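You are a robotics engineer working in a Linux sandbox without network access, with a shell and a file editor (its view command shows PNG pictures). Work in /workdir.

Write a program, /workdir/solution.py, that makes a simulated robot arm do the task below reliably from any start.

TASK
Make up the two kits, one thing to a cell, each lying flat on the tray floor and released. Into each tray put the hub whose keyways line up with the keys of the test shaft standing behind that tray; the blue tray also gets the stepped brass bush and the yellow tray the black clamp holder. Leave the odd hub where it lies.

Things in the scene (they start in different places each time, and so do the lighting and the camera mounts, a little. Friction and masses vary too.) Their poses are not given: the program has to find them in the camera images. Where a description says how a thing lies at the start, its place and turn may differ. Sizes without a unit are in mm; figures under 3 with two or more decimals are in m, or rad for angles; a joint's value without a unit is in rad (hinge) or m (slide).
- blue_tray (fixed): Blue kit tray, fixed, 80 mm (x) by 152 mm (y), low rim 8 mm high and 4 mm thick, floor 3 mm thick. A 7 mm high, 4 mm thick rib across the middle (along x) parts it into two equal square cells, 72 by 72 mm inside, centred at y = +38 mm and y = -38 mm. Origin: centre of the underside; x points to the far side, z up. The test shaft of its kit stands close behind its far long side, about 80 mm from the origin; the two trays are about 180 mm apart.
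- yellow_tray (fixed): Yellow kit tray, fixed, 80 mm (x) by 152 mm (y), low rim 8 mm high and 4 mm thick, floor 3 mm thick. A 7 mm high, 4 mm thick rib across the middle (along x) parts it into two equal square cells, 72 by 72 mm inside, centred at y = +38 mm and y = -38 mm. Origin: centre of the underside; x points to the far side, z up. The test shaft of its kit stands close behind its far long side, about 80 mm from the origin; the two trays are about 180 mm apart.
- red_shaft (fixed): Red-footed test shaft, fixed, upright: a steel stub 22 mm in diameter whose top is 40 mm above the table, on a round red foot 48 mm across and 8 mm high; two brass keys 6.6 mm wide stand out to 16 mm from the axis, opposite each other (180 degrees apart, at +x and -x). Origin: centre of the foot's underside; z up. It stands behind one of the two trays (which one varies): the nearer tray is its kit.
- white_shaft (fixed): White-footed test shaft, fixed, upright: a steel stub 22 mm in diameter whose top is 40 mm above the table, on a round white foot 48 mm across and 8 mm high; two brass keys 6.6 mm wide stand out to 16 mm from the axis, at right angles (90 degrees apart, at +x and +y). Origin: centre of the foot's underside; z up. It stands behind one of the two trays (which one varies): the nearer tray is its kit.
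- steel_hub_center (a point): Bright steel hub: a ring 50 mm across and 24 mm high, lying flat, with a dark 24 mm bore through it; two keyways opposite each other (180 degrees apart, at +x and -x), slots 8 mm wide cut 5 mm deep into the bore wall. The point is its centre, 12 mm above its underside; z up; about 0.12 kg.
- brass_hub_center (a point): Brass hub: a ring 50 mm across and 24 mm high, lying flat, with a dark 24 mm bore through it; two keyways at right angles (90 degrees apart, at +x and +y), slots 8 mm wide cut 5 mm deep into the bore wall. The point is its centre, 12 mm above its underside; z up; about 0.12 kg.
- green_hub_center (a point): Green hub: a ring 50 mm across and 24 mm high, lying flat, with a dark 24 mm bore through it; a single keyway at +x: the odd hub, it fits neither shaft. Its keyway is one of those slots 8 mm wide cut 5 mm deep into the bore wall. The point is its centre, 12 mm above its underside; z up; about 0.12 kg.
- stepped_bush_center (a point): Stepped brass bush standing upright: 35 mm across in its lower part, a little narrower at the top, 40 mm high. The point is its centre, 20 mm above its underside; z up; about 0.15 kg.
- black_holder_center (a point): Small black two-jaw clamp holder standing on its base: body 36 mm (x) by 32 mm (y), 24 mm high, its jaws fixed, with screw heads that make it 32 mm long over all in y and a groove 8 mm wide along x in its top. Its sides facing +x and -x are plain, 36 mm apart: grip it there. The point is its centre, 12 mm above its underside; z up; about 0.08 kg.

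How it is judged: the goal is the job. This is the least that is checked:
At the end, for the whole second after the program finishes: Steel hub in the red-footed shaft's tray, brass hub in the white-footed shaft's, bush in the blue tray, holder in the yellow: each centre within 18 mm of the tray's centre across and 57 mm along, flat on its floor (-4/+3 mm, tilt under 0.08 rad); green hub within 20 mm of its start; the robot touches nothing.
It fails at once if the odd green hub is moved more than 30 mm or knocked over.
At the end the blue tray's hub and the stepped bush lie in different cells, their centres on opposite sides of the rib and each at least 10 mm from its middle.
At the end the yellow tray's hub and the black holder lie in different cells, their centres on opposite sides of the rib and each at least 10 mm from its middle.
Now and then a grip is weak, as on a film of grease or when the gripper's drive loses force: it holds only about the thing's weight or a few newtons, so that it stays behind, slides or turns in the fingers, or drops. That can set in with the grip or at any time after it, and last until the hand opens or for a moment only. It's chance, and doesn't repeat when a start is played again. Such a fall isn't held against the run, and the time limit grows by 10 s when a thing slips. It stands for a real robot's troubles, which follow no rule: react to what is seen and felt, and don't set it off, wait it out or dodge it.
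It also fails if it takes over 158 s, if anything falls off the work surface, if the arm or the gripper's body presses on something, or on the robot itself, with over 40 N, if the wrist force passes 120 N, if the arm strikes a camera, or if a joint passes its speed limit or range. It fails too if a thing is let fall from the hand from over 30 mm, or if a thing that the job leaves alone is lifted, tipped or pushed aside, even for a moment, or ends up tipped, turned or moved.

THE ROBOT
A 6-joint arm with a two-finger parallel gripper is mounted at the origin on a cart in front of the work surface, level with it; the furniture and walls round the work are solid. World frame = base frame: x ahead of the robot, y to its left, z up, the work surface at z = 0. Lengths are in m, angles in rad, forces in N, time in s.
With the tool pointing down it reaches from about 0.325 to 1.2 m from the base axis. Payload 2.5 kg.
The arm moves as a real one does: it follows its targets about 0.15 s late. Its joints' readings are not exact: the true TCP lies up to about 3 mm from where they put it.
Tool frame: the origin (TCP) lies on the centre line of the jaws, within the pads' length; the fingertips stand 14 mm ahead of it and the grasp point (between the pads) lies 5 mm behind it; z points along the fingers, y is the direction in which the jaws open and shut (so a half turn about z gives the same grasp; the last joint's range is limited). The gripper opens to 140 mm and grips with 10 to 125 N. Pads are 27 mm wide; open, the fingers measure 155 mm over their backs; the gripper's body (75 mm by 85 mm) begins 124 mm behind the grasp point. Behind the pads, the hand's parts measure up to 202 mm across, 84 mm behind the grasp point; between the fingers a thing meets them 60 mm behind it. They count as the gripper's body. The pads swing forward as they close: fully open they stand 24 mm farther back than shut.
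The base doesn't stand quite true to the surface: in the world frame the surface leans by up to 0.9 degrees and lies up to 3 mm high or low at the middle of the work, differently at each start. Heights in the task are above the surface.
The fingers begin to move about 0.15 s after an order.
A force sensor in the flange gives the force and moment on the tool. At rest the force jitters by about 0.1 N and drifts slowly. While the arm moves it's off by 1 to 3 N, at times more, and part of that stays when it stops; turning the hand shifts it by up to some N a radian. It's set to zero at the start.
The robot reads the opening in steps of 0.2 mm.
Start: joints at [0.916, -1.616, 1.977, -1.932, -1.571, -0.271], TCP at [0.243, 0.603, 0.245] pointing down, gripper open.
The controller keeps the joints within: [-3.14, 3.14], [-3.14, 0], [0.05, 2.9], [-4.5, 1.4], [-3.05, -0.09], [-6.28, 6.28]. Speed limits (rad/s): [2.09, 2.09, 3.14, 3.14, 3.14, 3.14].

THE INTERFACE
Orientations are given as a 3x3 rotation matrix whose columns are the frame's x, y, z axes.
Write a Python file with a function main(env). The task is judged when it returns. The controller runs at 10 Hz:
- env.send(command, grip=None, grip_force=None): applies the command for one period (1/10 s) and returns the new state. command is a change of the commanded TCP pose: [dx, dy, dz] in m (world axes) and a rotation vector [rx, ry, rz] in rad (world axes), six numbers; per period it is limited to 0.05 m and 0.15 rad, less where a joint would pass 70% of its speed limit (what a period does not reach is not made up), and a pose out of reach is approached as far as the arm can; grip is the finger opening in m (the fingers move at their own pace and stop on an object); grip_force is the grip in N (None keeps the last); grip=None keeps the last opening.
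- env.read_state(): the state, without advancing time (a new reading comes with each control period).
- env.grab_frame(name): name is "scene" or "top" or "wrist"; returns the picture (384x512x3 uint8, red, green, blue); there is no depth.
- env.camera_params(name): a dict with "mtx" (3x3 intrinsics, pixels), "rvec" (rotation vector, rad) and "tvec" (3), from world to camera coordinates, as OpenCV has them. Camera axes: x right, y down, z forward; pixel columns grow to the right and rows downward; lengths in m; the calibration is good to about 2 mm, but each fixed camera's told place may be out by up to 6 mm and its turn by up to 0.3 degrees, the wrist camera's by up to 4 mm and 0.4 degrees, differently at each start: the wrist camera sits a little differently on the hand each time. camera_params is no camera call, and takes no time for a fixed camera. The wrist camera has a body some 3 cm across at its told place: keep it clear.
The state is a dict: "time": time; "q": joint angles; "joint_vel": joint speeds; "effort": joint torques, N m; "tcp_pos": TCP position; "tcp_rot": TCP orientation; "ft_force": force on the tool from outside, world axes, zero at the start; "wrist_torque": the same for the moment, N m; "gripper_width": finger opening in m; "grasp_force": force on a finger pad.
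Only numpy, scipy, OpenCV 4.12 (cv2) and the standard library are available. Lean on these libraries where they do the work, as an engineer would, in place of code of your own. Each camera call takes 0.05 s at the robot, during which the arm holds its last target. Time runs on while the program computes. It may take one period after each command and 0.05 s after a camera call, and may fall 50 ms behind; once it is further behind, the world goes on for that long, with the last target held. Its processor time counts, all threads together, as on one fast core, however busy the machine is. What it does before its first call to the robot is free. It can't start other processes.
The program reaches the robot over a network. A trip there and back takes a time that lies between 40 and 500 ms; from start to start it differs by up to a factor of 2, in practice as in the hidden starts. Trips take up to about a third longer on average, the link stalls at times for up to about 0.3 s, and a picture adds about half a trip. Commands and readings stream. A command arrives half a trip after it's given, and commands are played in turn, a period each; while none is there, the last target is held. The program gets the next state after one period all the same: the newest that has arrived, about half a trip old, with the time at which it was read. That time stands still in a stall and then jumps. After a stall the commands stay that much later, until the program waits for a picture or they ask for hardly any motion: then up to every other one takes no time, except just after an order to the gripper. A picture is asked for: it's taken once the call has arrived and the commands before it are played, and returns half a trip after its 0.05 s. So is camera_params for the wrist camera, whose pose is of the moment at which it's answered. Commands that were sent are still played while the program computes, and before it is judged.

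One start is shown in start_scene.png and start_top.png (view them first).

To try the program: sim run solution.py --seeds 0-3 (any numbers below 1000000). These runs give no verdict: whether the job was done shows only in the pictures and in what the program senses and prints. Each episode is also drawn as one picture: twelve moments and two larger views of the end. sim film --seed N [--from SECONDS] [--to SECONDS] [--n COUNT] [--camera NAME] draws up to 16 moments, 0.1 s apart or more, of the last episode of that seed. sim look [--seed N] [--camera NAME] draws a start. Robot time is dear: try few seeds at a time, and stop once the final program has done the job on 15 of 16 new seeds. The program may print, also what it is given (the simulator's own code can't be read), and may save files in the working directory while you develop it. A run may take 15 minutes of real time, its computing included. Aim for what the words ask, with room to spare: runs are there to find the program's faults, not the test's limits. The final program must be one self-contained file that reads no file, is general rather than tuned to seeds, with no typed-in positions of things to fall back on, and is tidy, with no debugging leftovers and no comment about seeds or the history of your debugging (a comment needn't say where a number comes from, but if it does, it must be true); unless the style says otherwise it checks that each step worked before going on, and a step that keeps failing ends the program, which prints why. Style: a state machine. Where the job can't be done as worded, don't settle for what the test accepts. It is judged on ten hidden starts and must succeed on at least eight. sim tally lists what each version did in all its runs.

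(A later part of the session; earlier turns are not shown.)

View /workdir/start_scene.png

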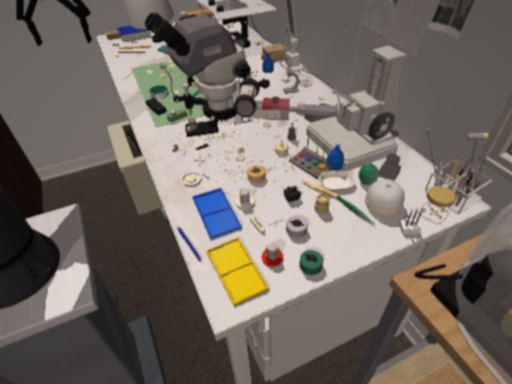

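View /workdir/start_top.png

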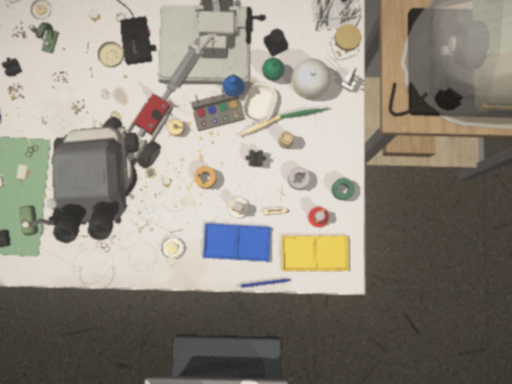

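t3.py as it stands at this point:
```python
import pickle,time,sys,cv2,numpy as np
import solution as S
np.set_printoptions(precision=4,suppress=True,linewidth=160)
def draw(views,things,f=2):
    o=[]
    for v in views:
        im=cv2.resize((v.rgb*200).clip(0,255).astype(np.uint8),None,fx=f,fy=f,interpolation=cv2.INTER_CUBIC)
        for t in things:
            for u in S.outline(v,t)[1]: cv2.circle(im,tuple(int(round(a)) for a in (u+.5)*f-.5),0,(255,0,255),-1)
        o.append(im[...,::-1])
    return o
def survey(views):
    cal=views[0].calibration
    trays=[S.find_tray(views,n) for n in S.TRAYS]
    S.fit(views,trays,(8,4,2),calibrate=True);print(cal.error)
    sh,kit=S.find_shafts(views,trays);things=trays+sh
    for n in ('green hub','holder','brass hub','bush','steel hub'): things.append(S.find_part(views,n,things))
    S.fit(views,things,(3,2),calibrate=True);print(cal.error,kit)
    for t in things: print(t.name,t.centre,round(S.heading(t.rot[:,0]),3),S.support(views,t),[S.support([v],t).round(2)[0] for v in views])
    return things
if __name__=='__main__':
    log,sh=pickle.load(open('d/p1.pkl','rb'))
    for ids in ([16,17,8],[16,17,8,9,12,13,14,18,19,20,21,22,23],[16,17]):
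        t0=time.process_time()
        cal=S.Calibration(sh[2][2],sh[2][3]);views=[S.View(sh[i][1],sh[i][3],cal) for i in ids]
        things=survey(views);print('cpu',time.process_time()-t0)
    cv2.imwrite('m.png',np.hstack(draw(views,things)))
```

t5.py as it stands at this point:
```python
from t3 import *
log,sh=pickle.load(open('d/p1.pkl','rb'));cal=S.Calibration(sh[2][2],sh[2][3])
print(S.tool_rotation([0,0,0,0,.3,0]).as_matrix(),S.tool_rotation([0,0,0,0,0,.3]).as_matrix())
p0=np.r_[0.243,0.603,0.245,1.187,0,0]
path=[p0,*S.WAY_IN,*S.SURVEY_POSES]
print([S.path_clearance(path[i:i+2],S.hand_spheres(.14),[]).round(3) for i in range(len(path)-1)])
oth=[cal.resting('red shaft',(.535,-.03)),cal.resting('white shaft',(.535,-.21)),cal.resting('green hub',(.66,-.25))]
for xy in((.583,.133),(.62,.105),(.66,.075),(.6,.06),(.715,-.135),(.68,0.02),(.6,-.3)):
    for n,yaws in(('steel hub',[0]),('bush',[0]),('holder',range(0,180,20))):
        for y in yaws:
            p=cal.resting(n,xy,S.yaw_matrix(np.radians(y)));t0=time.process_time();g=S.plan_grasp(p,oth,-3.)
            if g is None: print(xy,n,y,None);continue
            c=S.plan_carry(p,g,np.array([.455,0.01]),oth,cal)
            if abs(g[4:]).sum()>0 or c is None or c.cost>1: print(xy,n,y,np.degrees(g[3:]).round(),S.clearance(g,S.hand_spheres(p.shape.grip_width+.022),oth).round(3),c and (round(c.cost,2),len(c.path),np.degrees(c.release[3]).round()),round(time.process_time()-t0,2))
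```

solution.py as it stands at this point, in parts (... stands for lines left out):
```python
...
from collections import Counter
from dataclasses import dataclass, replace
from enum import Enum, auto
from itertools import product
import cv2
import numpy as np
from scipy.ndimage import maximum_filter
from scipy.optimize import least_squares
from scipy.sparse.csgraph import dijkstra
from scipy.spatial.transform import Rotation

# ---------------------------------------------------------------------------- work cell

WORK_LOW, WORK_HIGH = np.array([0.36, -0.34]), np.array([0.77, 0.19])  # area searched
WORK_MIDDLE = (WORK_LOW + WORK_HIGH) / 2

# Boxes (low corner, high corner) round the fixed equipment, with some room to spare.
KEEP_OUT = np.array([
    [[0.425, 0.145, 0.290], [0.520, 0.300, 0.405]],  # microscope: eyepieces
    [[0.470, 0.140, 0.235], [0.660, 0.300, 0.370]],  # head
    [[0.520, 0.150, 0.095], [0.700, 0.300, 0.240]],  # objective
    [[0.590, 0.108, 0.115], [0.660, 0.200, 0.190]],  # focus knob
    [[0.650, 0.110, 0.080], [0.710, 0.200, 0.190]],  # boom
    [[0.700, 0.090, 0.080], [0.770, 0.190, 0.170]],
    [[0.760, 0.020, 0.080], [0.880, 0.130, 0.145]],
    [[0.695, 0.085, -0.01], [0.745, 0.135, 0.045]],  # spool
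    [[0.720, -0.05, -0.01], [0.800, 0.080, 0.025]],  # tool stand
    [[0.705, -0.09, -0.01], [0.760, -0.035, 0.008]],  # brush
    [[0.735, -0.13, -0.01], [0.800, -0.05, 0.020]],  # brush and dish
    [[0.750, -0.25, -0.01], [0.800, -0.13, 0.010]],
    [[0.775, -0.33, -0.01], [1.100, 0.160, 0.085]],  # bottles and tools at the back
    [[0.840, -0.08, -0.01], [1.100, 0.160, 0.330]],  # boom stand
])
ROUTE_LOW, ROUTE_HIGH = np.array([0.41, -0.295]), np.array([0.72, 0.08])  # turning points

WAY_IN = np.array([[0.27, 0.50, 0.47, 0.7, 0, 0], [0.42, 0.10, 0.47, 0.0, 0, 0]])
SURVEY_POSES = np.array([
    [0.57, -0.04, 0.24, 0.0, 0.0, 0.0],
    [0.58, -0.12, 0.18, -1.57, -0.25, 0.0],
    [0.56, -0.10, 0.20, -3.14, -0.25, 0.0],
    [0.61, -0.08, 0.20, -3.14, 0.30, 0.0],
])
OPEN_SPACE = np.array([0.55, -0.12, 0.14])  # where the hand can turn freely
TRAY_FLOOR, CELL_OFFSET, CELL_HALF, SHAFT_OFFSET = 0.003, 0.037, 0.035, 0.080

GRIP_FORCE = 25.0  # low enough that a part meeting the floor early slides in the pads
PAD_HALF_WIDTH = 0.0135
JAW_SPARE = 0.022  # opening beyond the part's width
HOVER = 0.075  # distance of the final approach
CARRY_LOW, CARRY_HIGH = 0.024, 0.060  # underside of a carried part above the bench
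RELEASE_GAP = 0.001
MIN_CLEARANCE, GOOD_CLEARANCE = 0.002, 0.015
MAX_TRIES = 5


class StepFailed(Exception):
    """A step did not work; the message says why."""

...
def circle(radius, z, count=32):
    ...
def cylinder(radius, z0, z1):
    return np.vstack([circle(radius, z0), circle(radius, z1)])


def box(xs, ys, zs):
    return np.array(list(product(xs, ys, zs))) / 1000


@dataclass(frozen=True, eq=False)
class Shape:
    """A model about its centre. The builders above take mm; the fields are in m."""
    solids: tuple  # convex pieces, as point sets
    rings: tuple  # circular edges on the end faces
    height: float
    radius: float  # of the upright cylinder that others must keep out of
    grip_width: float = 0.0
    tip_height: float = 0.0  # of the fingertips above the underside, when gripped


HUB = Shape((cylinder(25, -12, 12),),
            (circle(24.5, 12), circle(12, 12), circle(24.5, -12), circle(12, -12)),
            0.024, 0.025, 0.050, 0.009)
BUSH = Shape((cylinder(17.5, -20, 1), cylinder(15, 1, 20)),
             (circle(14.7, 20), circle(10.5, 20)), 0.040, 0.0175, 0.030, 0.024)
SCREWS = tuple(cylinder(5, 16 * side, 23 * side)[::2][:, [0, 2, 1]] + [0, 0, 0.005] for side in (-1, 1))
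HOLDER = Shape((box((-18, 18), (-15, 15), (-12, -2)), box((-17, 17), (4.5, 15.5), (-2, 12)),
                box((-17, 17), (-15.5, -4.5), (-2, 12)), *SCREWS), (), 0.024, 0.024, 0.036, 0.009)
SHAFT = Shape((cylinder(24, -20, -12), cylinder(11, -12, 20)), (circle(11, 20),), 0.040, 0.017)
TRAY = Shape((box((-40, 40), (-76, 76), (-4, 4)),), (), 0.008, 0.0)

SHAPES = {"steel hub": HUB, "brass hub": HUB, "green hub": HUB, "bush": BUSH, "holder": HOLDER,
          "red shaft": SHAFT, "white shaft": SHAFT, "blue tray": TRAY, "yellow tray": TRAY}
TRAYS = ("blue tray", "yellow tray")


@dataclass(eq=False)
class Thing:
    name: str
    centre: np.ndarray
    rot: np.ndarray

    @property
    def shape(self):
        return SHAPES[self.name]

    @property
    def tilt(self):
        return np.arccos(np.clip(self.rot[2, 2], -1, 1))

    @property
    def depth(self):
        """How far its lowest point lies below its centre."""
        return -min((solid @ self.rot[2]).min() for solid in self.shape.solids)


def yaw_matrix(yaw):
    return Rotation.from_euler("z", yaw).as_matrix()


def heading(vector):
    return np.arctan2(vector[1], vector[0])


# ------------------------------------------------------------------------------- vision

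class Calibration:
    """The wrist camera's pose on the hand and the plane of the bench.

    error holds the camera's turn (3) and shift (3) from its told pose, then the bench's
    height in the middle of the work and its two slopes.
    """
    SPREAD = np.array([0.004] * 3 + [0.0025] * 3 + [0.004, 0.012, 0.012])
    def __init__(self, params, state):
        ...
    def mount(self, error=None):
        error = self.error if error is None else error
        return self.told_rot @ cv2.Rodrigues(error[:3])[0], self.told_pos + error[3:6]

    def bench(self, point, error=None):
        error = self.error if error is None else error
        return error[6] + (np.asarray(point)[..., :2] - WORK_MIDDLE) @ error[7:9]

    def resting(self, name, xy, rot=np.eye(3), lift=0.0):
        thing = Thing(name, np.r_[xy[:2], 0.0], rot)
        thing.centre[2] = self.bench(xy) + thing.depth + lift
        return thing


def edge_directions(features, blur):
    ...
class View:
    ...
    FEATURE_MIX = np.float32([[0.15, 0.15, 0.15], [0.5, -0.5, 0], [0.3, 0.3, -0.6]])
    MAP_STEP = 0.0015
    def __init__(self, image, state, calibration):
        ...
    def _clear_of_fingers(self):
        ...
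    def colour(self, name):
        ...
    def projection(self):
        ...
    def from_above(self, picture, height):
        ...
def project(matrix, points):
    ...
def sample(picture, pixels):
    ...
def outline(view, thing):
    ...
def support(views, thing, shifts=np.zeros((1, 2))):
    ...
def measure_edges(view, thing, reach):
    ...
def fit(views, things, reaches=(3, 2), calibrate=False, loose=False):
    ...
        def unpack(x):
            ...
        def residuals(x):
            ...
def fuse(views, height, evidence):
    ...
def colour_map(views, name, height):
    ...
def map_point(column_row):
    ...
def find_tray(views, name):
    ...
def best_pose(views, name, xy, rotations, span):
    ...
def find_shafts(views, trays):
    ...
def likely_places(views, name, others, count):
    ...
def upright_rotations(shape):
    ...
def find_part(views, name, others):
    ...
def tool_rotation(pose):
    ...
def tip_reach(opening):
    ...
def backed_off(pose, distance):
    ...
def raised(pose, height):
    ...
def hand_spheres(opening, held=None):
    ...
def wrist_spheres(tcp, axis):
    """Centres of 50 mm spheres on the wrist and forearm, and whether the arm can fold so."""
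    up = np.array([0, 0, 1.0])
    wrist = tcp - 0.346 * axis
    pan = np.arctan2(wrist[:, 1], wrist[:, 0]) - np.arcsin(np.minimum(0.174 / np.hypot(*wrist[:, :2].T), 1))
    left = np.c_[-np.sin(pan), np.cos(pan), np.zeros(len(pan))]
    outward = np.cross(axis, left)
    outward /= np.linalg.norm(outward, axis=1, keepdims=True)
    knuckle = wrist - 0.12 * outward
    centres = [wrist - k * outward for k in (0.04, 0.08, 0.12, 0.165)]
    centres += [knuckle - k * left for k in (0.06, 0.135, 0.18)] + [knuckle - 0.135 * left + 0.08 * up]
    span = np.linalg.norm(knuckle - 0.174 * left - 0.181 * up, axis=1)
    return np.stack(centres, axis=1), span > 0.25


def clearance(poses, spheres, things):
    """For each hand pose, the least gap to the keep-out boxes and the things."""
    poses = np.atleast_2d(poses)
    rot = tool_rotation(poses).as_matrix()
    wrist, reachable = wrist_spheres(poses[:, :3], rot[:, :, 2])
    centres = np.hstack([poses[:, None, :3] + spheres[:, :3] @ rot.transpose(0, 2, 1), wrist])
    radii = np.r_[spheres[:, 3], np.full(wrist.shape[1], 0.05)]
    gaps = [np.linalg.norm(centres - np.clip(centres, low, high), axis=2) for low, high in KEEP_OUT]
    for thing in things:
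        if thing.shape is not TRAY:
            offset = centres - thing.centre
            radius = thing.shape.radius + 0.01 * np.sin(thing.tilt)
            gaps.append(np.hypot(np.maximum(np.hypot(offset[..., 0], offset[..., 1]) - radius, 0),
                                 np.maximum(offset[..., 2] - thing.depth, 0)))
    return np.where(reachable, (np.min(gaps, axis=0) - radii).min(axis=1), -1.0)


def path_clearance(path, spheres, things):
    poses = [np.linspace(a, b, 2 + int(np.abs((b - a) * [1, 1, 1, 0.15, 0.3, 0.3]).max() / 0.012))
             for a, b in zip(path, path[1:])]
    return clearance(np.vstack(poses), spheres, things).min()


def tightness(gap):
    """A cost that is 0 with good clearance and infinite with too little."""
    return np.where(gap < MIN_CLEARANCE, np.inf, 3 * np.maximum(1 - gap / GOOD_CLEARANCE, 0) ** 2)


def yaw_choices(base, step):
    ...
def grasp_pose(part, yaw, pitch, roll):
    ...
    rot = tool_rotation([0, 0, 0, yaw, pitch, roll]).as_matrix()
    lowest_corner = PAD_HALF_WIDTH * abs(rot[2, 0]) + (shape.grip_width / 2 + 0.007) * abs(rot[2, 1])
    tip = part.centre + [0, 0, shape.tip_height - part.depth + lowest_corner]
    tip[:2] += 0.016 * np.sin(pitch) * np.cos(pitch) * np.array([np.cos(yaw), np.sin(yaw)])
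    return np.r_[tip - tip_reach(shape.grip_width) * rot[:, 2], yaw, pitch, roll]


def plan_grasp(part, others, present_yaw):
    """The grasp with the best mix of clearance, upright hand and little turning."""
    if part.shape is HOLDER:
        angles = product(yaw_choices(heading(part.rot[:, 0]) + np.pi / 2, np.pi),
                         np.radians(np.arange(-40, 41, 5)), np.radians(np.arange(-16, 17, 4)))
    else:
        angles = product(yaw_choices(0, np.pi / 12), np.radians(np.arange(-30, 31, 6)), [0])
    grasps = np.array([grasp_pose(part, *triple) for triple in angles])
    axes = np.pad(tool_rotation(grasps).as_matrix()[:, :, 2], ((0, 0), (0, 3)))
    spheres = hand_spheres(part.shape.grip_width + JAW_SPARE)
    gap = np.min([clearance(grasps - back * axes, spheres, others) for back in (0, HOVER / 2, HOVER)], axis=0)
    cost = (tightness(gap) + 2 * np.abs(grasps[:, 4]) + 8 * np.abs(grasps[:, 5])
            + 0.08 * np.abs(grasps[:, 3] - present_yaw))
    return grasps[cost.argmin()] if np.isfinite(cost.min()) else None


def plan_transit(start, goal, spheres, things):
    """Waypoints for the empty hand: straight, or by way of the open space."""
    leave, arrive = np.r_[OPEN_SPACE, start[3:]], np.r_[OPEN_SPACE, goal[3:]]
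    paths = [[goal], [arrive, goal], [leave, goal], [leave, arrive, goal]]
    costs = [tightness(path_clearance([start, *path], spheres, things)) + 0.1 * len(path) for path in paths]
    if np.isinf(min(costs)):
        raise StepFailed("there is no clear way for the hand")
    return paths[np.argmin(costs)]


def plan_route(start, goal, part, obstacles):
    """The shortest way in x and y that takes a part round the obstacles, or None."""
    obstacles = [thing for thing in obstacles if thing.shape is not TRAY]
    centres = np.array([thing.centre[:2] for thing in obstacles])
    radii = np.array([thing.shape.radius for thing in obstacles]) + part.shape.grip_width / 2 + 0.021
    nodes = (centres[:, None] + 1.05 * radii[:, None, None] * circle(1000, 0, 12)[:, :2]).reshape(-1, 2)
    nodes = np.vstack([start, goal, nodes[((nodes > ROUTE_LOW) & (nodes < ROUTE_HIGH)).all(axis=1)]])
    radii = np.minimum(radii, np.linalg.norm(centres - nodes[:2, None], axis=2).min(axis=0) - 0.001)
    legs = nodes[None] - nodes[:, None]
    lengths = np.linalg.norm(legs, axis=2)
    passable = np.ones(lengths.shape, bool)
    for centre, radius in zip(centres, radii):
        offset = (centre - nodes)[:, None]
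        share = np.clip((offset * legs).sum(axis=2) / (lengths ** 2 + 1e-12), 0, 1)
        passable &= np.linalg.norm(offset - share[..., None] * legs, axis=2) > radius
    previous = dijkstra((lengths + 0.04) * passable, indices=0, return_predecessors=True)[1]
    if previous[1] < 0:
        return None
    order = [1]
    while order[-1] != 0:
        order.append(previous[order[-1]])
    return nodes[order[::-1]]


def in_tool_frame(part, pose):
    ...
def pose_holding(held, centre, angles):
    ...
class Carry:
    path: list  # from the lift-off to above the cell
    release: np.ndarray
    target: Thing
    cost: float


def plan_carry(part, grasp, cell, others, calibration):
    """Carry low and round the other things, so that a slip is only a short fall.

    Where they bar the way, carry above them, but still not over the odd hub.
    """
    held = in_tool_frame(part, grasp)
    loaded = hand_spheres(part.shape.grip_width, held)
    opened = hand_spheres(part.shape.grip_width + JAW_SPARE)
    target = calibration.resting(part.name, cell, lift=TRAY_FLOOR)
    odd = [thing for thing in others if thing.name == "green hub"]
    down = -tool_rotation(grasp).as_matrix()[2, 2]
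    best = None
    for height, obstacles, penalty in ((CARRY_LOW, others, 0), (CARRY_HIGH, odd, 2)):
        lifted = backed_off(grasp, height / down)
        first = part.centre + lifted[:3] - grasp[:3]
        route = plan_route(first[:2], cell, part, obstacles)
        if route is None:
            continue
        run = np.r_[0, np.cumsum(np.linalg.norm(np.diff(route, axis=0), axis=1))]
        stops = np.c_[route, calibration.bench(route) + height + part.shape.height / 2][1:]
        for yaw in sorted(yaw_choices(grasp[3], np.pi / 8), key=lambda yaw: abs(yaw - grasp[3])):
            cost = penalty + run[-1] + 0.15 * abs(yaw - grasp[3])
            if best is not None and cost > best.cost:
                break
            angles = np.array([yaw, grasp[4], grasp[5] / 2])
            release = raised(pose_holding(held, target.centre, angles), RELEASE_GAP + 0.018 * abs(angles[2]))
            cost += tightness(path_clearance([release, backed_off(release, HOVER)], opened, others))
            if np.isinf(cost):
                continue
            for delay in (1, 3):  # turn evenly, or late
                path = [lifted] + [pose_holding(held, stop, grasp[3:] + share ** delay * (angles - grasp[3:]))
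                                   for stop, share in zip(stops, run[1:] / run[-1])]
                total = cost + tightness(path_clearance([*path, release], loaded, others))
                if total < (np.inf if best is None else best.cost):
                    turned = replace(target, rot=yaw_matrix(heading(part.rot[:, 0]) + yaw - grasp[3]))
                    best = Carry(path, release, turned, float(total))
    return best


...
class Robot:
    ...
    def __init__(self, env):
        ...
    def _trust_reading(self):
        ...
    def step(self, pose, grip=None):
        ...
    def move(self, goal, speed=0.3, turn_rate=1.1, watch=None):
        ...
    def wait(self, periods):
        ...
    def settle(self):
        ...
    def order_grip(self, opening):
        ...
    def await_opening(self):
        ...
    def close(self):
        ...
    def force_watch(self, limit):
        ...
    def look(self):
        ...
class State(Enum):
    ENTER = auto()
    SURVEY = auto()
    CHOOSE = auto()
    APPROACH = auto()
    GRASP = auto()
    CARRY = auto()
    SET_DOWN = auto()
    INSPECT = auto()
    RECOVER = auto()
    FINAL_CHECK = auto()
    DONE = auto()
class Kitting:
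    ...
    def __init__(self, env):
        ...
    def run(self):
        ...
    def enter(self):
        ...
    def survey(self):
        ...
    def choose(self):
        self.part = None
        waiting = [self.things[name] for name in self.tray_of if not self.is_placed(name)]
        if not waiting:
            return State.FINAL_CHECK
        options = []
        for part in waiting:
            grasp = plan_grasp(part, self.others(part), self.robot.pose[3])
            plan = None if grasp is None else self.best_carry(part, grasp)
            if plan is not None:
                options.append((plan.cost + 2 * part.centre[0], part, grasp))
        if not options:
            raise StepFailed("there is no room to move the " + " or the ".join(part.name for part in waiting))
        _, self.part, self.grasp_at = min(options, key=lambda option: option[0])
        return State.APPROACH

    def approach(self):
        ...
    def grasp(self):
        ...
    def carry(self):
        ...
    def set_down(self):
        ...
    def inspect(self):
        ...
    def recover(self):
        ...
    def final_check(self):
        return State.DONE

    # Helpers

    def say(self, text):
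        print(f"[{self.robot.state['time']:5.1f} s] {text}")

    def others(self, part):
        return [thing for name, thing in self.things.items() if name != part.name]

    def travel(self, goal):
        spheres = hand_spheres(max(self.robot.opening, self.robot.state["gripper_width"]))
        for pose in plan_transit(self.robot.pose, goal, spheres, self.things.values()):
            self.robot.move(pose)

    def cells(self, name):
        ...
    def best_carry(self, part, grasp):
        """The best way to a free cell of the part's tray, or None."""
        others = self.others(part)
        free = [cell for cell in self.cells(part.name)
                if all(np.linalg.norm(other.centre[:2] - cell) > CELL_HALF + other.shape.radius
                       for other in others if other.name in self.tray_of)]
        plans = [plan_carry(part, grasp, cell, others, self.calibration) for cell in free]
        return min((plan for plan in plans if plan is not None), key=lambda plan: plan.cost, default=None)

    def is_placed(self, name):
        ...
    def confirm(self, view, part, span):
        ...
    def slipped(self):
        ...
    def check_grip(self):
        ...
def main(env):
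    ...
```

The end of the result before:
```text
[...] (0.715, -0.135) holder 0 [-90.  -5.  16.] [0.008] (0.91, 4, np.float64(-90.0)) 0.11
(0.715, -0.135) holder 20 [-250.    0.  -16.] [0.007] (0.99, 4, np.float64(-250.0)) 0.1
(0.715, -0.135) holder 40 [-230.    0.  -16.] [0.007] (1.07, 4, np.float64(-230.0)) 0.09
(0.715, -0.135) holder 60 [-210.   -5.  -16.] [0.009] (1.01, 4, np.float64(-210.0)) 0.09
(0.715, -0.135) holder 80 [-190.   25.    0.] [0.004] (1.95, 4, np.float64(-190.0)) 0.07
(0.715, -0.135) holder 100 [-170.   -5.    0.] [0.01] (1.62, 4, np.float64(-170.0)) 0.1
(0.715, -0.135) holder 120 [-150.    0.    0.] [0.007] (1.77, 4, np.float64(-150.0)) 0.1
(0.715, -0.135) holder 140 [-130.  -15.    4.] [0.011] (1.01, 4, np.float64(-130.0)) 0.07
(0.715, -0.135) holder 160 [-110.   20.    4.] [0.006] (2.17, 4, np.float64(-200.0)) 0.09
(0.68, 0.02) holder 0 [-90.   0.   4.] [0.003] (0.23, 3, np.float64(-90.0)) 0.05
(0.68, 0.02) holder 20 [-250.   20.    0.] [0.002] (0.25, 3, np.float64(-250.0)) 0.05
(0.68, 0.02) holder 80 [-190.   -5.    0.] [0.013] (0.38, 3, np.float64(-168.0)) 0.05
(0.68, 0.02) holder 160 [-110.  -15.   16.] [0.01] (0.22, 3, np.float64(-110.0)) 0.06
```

```bash
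cd /workdir; cat > t6.py <<'E'
from t3 import *
log,sh=pickle.load(open('d/p1.pkl','rb'));cal=S.Calibration(sh[2][2],sh[2][3])
cal.error=np.array([ 0.0016,0.004,-0.0019,0.0034,0.0002,0.002,-0.0042,0.0005,0.0008])
V={i:S.View(sh[i][1],sh[i][3],cal) for i in range(2,24)}
CAPS=[[.457,.182,.368,.495,.185,.31,.023],[.457,.238,.368,.495,.238,.31,.023],
[.575,.215,.125,.575,.215,.25,.055],[.626,.17,.247,.626,.26,.247,.026],
[.622,.147,.152,.68,.215,.152,.031],
[.66,.165,.115,.735,.125,.118,.036],[.735,.125,.112,.86,.045,.112,.02],
[.718,.111,0,.718,.111,0.002,.021],[.718,.111,0,.718,.111,.04,.004],
[.708,-.04,.0,.755,-.13,.004,.005],[.755,-.13,.004,.777,-.245,.002,.006],
[.77,-.08,-.01,.80,-.09,-0.01,.036],[.845,-.203,.015,.845,-.203,.015,.048]]
BOX=[[.555,.212,.305,.068,.056,.052,.04],[.762,.015,.005,.036,.058,.012,.3],[.79,.02,.02,.008,.058,.035,.3]]
from scipy.spatial.transform import Rotation as Rot
sph=Rot.random(600,1).apply([1,0,0])
def ov(i,f=2):
    M=V[i].projection()[0];im=cv2.resize(((sh[i][1]/255.)**.7*255).astype(np.uint8),None,fx=f,fy=f,interpolation=cv2.INTER_CUBIC)
    L=[np.vstack([np.array(c[:3])+c[6]*sph,np.array(c[3:6])+c[6]*sph]) for c in CAPS]+[np.array(b[:3])+(S.box((-1000,1000),(-1000,1000),(-1000,1000))*b[3:6])@S.yaw_matrix(b[6]).T for b in BOX]
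    for k,p in enumerate(L):
        u=(S.project(M,p-[0,0,.004])+.5)*f-.5;cv2.polylines(im,[cv2.convexHull(u.astype(np.int32))],True,(255,0,255) if k<len(CAPS) else (0,200,255))
    return im[...,::-1]
cv2.imwrite('m.png',np.vstack([np.hstack([ov(a),ov(b)]) for a,b in((5,6),(8,11),(14,20))]))
E
python3 t6.py
```

View /workdir/m.png

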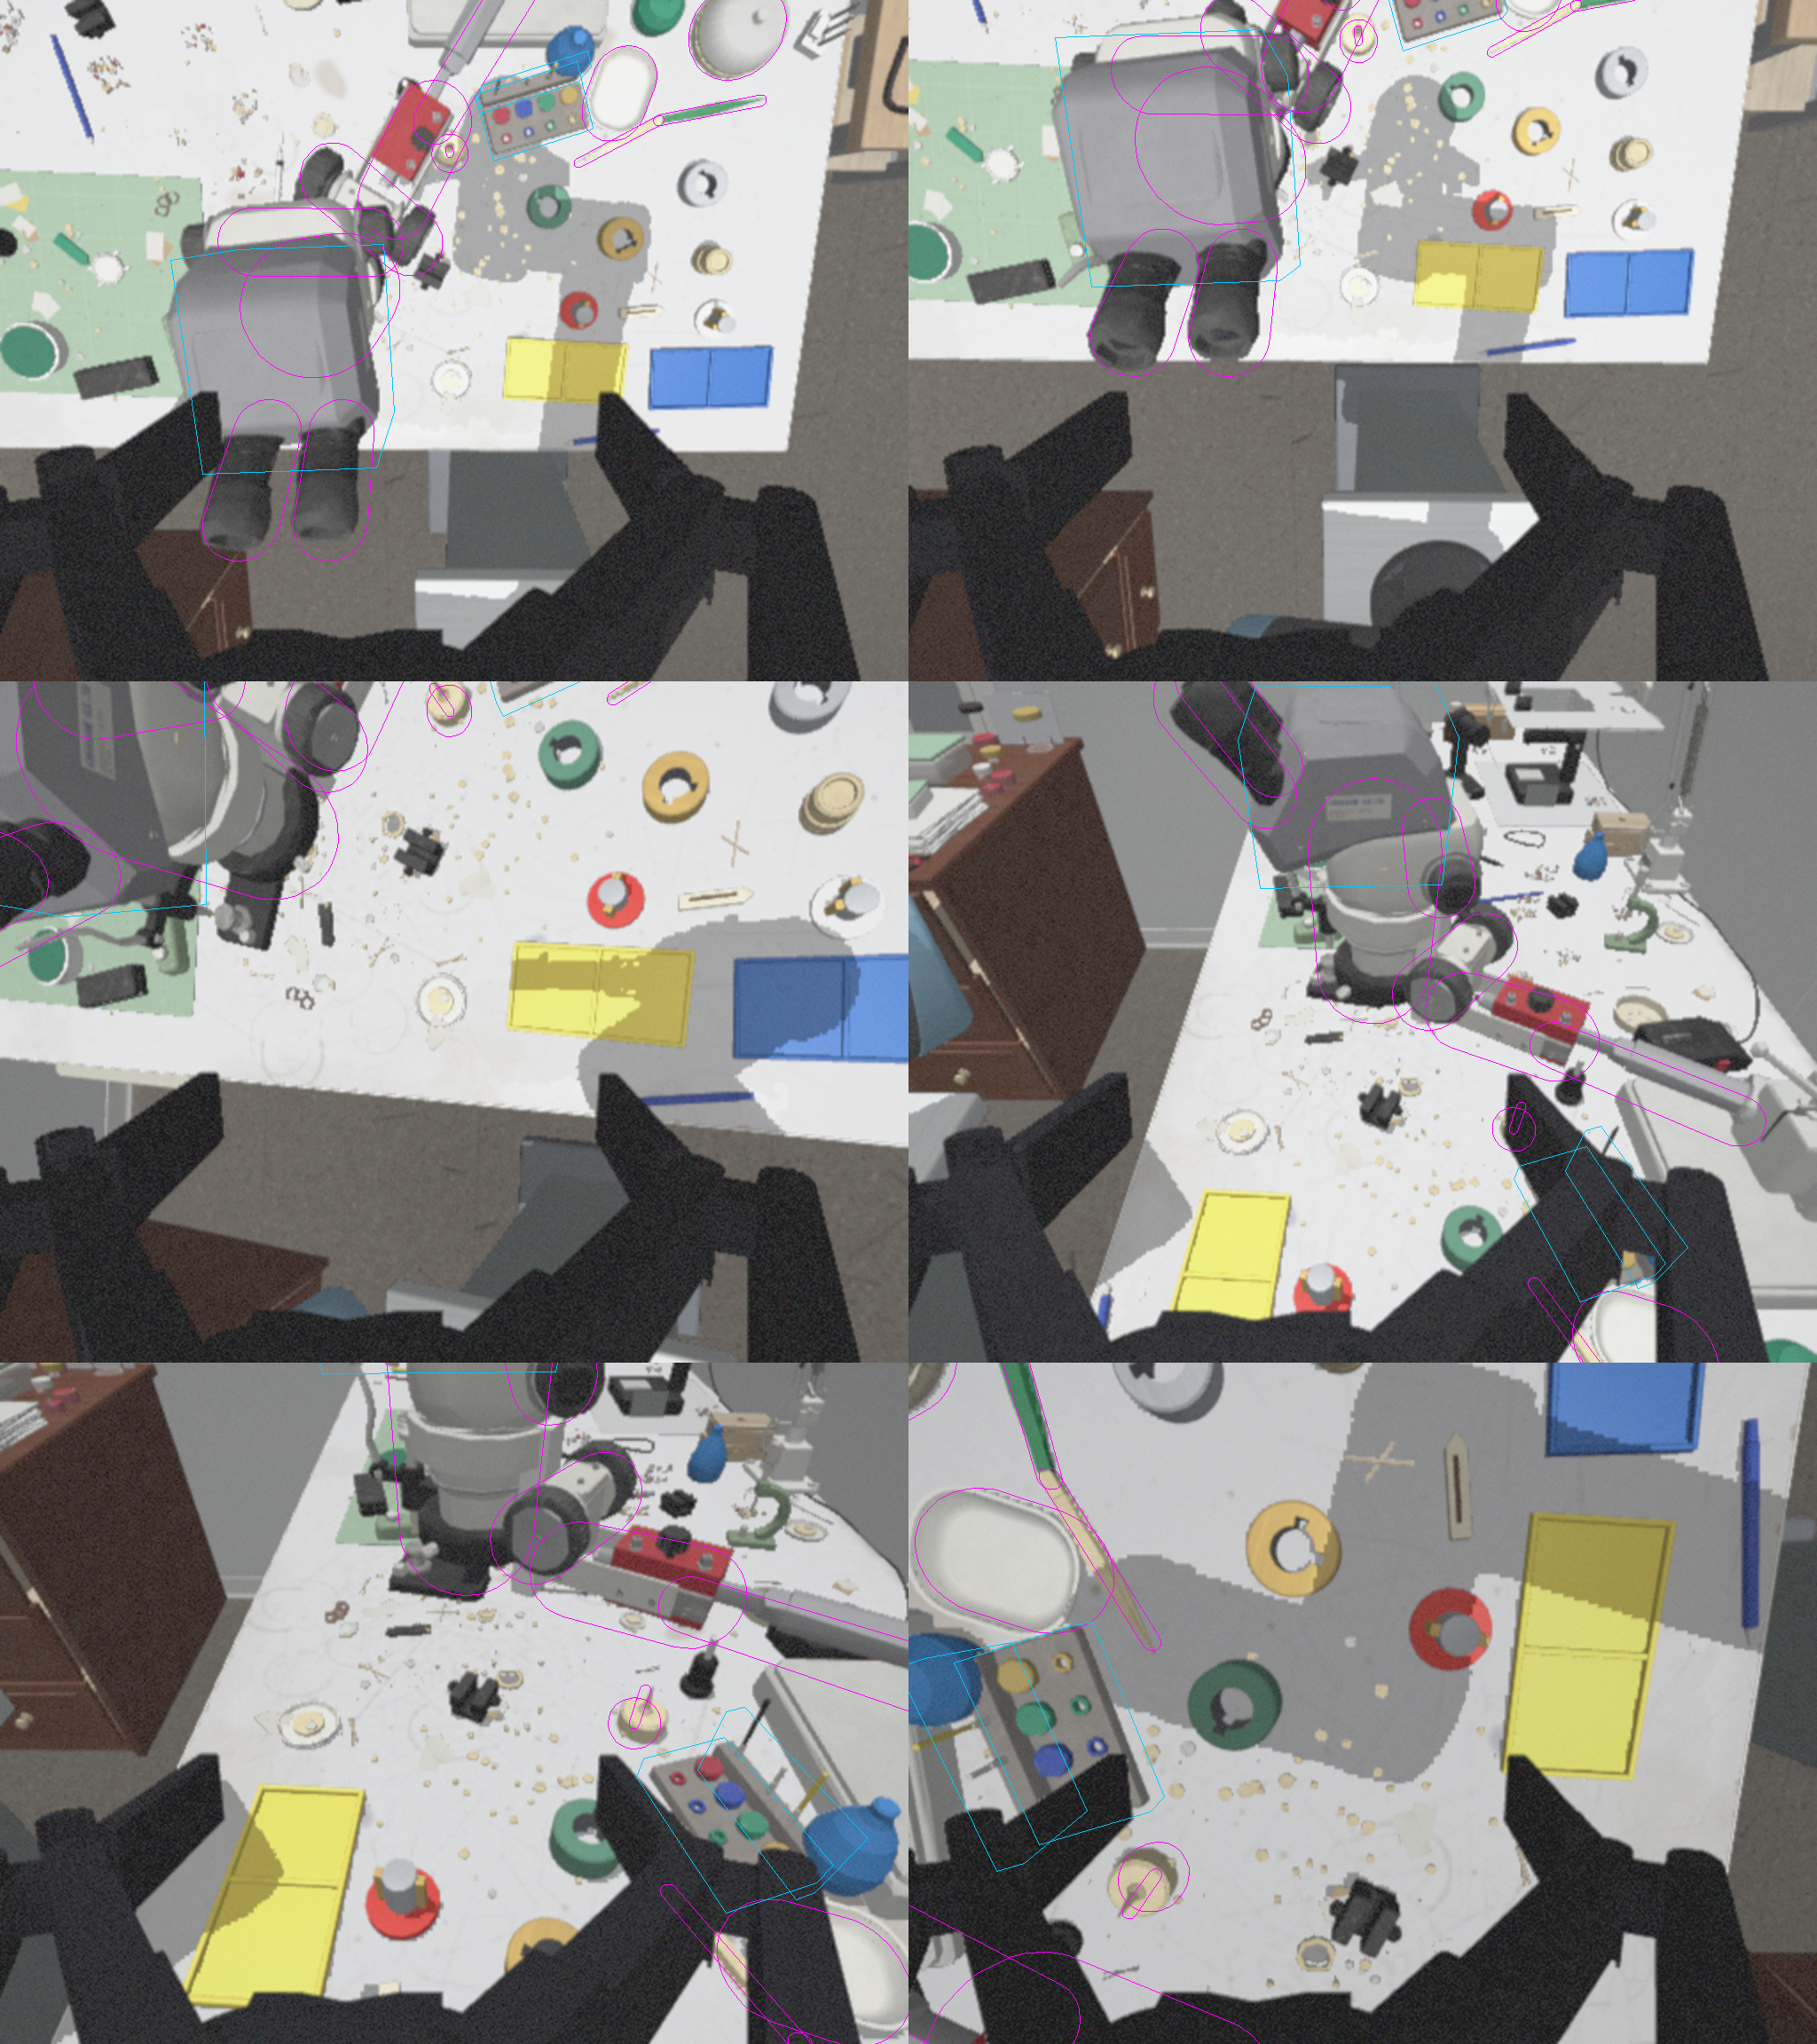

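```bash
cd /workdir; python3 - <<'E'
t=open('solution.py').read()
a=t.index("# Boxes (low corner");b=t.index("ROUTE_LOW, ROUTE")
t=t[:a]+'''# Envelopes of the fixed equipment, with heights above the bench. Nothing is picked or
# placed by these figures; the arm only keeps out of them.
KEEP_OUT_BOXES = np.array([  # low corner, high corner
    [[0.478, 0.150, 0.248], [0.630, 0.280, 0.365]],  # microscope head
    [[0.780, -0.05, 0.000], [1.100, 0.160, 0.085]],  # drills, bottle, foot of the boom stand
    [[0.840, -0.08, 0.000], [1.100, 0.160, 0.330]],  # boom stand
])
KEEP_OUT_CAPSULES = np.array([  # one end, the other end, radius
    [0.457, 0.182, 0.368, 0.495, 0.185, 0.310, 0.028],  # eyepieces
    [0.457, 0.238, 0.368, 0.495, 0.238, 0.310, 0.028],
    [0.575, 0.215, 0.135, 0.575, 0.215, 0.250, 0.058],  # objective
    [0.520, 0.205, 0.115, 0.560, 0.205, 0.115, 0.025],  # its bracket
    [0.626, 0.170, 0.247, 0.626, 0.260, 0.247, 0.031],  # zoom knob
    [0.622, 0.147, 0.152, 0.680, 0.215, 0.152, 0.035],  # focus knob
    [0.665, 0.165, 0.122, 0.730, 0.130, 0.124, 0.040],  # boom
    [0.735, 0.128, 0.118, 0.860, 0.048, 0.118, 0.024],
    [0.718, 0.111, 0.000, 0.718, 0.111, 0.008, 0.022],  # spool and its pin
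    [0.718, 0.111, 0.000, 0.718, 0.111, 0.042, 0.005],
    [0.731, 0.052, 0.004, 0.761, -0.04, 0.004, 0.012],  # drill stand
    [0.755, 0.060, 0.008, 0.783, -0.03, 0.008, 0.018],
    [0.708, -0.04, 0.001, 0.755, -0.13, 0.004, 0.005],  # brush
    [0.755, -0.13, 0.004, 0.777, -0.245, 0.002, 0.006],
    [0.772, -0.08, -0.008, 0.800, -0.09, -0.008, 0.036],  # dish
    [0.845, -0.20, 0.015, 0.860, -0.12, 0.015, 0.052],  # dome and bottles
])
'''+t[b:]
a=t.index("def clearance(");b=t.index("def tightness")
t=t[:a]+'''@dataclass
class Obstacles:
    """The fixed equipment, and the things that stand higher than the fingertips go."""
    things: list
    calibration: Calibration

    def clearance(self, poses, spheres):
        """For each hand pose, the least gap to an obstacle."""
        rot = tool_rotation(poses).as_matrix()
        wrist, reachable = wrist_spheres(poses[:, :3], rot[:, :, 2])
        centres = np.hstack([poses[:, None, :3] + spheres[:, :3] @ rot.transpose(0, 2, 1), wrist])
        radii = np.r_[spheres[:, 3], np.full(wrist.shape[1], 0.05)]
        levelled = self.calibration.to_bench_frame(centres)
        gaps = [np.linalg.norm(levelled - np.clip(levelled, low, high), axis=2) for low, high in KEEP_OUT_BOXES]
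        for capsule in KEEP_OUT_CAPSULES:
            offset, axis = levelled - capsule[:3], capsule[3:6] - capsule[:3]
            share = np.clip(offset @ axis / (axis @ axis), 0, 1)
            gaps.append(np.linalg.norm(offset - share[..., None] * axis, axis=2) - capsule[6])
        for thing in self.things:
            offset = centres - thing.centre
            radius = thing.shape.radius + 0.01 * np.sin(thing.tilt)
            gaps.append(np.hypot(np.maximum(np.hypot(offset[..., 0], offset[..., 1]) - radius, 0),
                                 np.maximum(offset[..., 2] - thing.depth, 0)))
        return np.where(reachable, (np.min(gaps, axis=0) - radii).min(axis=1), -1.0)

    def path_clearance(self, path, spheres):
        poses = [np.linspace(a, b, 2 + int(np.abs((b - a) * [1, 1, 1, 0.15, 0.3, 0.3]).max() / 0.012))
                 for a, b in zip(path, path[1:])]
        return self.clearance(np.vstack(poses), spheres).min()


'''+t[b:]
t=t.replace('''    def resting(self''','''    def to_bench_frame(self, points):
        height = (points[..., 2] - self.bench(points))[..., None]
        return np.concatenate([points[..., :2] + height * self.error[7:9], height], axis=-1)

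    def resting(self''')
t=t.replace("0.002, 0.015","0.002, 0.012").replace("8 * np.abs(grasps[:, 5])","12 * np.abs(grasps[:, 5])")
t=t.replace("def plan_grasp(part, others,","def plan_grasp(part, obstacles,").replace("[clearance(grasps - back * axes, spheres, others)","[obstacles.clearance(grasps - back * axes, spheres)")
t=t.replace("def plan_transit(start, goal, spheres, things)","def plan_transit(start, goal, spheres, obstacles)").replace("path_clearance([start, *path], spheres, things)","obstacles.path_clearance([start, *path], spheres)")
t=t.replace('''def plan_route(start, goal, part, obstacles):
    """The shortest way in x and y that takes a part round the obstacles, or None."""
    obstacles = [thing for thing in obstacles if thing.shape is not TRAY]
    centres = np.array([thing.centre[:2] for thing in obstacles])
    radii = np.array([thing.shape.radius for thing in obstacles])''','''def plan_route(start, goal, part, things):
    """The shortest way in x and y that takes a part round the things, or None."""
    centres = np.array([thing.centre[:2] for thing in things])
    radii = np.array([thing.shape.radius for thing in things])''')
t=t.replace("def plan_carry(part, grasp, cell, others, calibration):","def plan_carry(part, grasp, cell, obstacles):")
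t=t.replace("    held = in_tool_frame(part, grasp)\n","    calibration, others = obstacles.calibration, obstacles.things\n    held = in_tool_frame(part, grasp)\n")
t=t.replace("for height, obstacles, penalty","for height, avoided, penalty").replace("cell, part, obstacles)\n        if route","cell, part, avoided)\n        if route")
t=t.replace("path_clearance([release, backed_off(release, HOVER)], opened, others)","obstacles.path_clearance([release, backed_off(release, HOVER)], opened)").replace("path_clearance([*path, release], loaded, others)","obstacles.path_clearance([*path, release], loaded)")
t=t.replace("plan_grasp(part, self.others(part),","plan_grasp(part, self.obstacles(part),")
t=t.replace('''    def others(self, part):
        return [thing for name, thing in self.things.items() if name != part.name]
''','''    def obstacles(self, but=None):
        things = [thing for thing in self.things.values() if thing.shape is not TRAY and thing is not but]
        return Obstacles(things, self.calibration)
''').replace("spheres, self.things.values())","spheres, self.obstacles())")
t=t.replace("        others = self.others(part)\n","        obstacles = self.obstacles(part)\n").replace("for other in others if other.name in self.tray_of","for other in obstacles.things if other.name in self.tray_of").replace("cell, others, self.calibration)","cell, obstacles)")
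t=t.replace("span > 0.25","span > 0.23").replace("np.arange(-40, 41, 5)), np.radians(np.arange(-16, 17, 4))","np.arange(-45, 46, 5)), np.radians(np.arange(-12, 13, 4))")
open('solution.py','w').write(t)
t=open('t5.py').read()
t=t.replace("S.path_clearance(path[i:i+2],S.hand_spheres(.14),[])","S.Obstacles([],cal).path_clearance(path[i:i+2],S.hand_spheres(.14))").replace("(.66,-.25))]","(.66,-.25))];oth=S.Obstacles(oth,cal)").replace("oth,cal)\n            if","oth)\n            if").replace("S.clearance(g,S.hand_spheres(p.shape.grip_width+.022),oth)","oth.clearance(g[None],S.hand_spheres(p.shape.grip_width+.022))")
open('t5.py','w').write(t)
E
python3 t5.py | tail -n +7
```

```text
(0.583, 0.133) steel hub 0 [-135.  -24.    0.] [0.015] (0.17, 2, np.float64(-135.0)) 0.05
(0.583, 0.133) bush 0 [-135.  -24.    0.] [0.012] (0.17, 2, np.float64(-135.0)) 0.05
(0.583, 0.133) holder 0 [-90. -30.   0.] [0.015] (0.17, 2, np.float64(-90.0)) 0.07
(0.583, 0.133) holder 20 [-250.   35.    0.] [0.012] (0.17, 2, np.float64(-250.0)) 0.07
(0.583, 0.133) holder 40 [-230.   45.   -8.] [0.005] (0.17, 2, np.float64(-230.0)) 0.05
(0.583, 0.133) holder 60 None
(0.583, 0.133) holder 80 None
(0.583, 0.133) holder 100 [-170.  -35.   -8.] [0.002] (0.28, 2, np.float64(-125.0)) 0.05
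(0.583, 0.133) holder 120 [-150.  -30.    0.] [0.011] (0.22, 2, np.float64(-128.0)) 0.04
(0.583, 0.133) holder 140 [-130.  -25.    0.] [0.019] (0.17, 2, np.float64(-130.0)) 0.04
(0.583, 0.133) holder 160 [-110.  -25.    0.] [0.013] (0.17, 2, np.float64(-110.0)) 0.07
(0.62, 0.105) steel hub 0 [-135.  -24.    0.] [0.013] (0.18, 2, np.float64(-135.0)) 0.05
(0.62, 0.105) bush 0 [-105.  -18.    0.] [0.011] (0.18, 2, np.float64(-105.0)) 0.05
(0.62, 0.105) holder 0 [-90. -20.   0.] [0.011] (0.19, 2, np.float64(-90.0)) 0.07
(0.62, 0.105) holder 20 [-250.   25.    0.] [0.009] (0.19, 2, np.float64(-250.0)) 0.07
(0.62, 0.105) holder 40 [-230.   45.   -4.] [0.009] (0.19, 2, np.float64(-230.0)) 0.04
(0.62, 0.105) holder 60 None
(0.62, 0.105) holder 80 None
(0.62, 0.105) holder 100 [-170.  -40.    0.] [0.01] (0.41, 2, np.float64(-80.0)) 0.05
(0.62, 0.105) holder 120 [-150.  -25.    0.] [0.011] (0.24, 2, np.float64(-128.0)) 0.04
(0.62, 0.105) holder 140 [-130.  -25.    0.] [0.018] (0.18, 2, np.float64(-130.0)) 0.04
(0.62, 0.105) holder 160 [-110.  -20.    0.] [0.01] (0.18, 2, np.float64(-110.0)) 0.06
(0.66, 0.075) steel hub 0 [-105.   -6.    0.] [0.012] (0.21, 3, np.float64(-105.0)) 0.05
(0.66, 0.075) bush 0 [-105.   -6.    0.] [0.015] (0.21, 2, np.float64(-105.0)) 0.05
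(0.66, 0.075) holder 0 [-90. -10.   0.] [0.011] (0.21, 2, np.float64(-90.0)) 0.06
(0.66, 0.075) holder 20 [-250.   20.    0.] [0.01] (0.22, 2, np.float64(-250.0)) 0.06
(0.66, 0.075) holder 40 [-230.   30.    0.] [0.006] (0.22, 2, np.float64(-230.0)) 0.04
(0.66, 0.075) holder 60 None
(0.66, 0.075) holder 80 [-190.   -5.  -12.] [0.003] (0.47, 2, np.float64(-190.0)) 0.07
(0.66, 0.075) holder 100 [-170.  -40.    0.] [0.014] (0.31, 2, np.float64(-125.0)) 0.04
(0.66, 0.075) holder 120 [-150.  -25.    0.] [0.011] (0.26, 2, np.float64(-128.0)) 0.04
(0.66, 0.075) holder 140 [-130.  -15.    0.] [0.014] (0.21, 2, np.float64(-130.0)) 0.04
(0.66, 0.075) holder 160 [-110.   -5.    0.] [0.009] (0.22, 2, np.float64(-110.0)) 0.07
(0.6, 0.06) steel hub 0 [-150.   -6.    0.] [0.019] (0.15, 2, np.float64(-150.0)) 0.05
(0.6, 0.06) holder 0 [-90.  -5.   0.] [0.021] (0.15, 2, np.float64(-90.0)) 0.06
(0.6, 0.06) holder 20 [-70.  -5.   0.] [0.019] (0.15, 2, np.float64(-70.0)) 0.07
(0.6, 0.06) holder 40 [-50.  -5.   0.] [0.014] (0.15, 2, np.float64(-50.0)) 0.04
(0.6, 0.06) holder 60 [-210.   15.    0.] [0.015] (0.16, 2, np.float64(-210.0)) 0.04
(0.6, 0.06) holder 80 [-190.  -20.    0.] [0.011] (0.2, 2, np.float64(-212.0)) 0.04
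(0.6, 0.06) holder 100 [-170.  -10.    0.] [0.014] (0.15, 2, np.float64(-170.0)) 0.04
(0.6, 0.06) holder 120 [-150.   -5.    0.] [0.018] (0.15, 2, np.float64(-150.0)) 0.04
(0.6, 0.06) holder 140 [-130.   -5.    0.] [0.02] (0.15, 2, np.float64(-130.0)) 0.04
(0.6, 0.06) holder 160 [-110.   -5.    0.] [0.021] (0.15, 2, np.float64(-110.0)) 0.06
(0.715, -0.135) holder 0 [-90.  -5.   4.] [0.008] (0.32, 4, np.float64(-90.0)) 0.07
(0.715, -0.135) holder 20 [-250.   -5.   -4.] [0.007] (0.32, 4, np.float64(-250.0)) 0.06
(0.715, -0.135) holder 40 [-230.   -5.   -4.] [0.009] (0.32, 4, np.float64(-230.0)) 0.04
(0.715, -0.135) holder 60 [-210.  -15.    0.] [0.008] (0.32, 4, np.float64(-210.0)) 0.04
(0.715, -0.135) holder 80 [-190.  -10.    0.] [0.009] (0.34, 4, np.float64(-190.0)) 0.04
(0.715, -0.135) holder 140 [-130.  -10.    0.] [0.009] (0.32, 4, np.float64(-130.0)) 0.04
(0.715, -0.135) holder 160 [-110.  -15.    0.] [0.008] (0.32, 4, np.float64(-110.0)) 0.07
```

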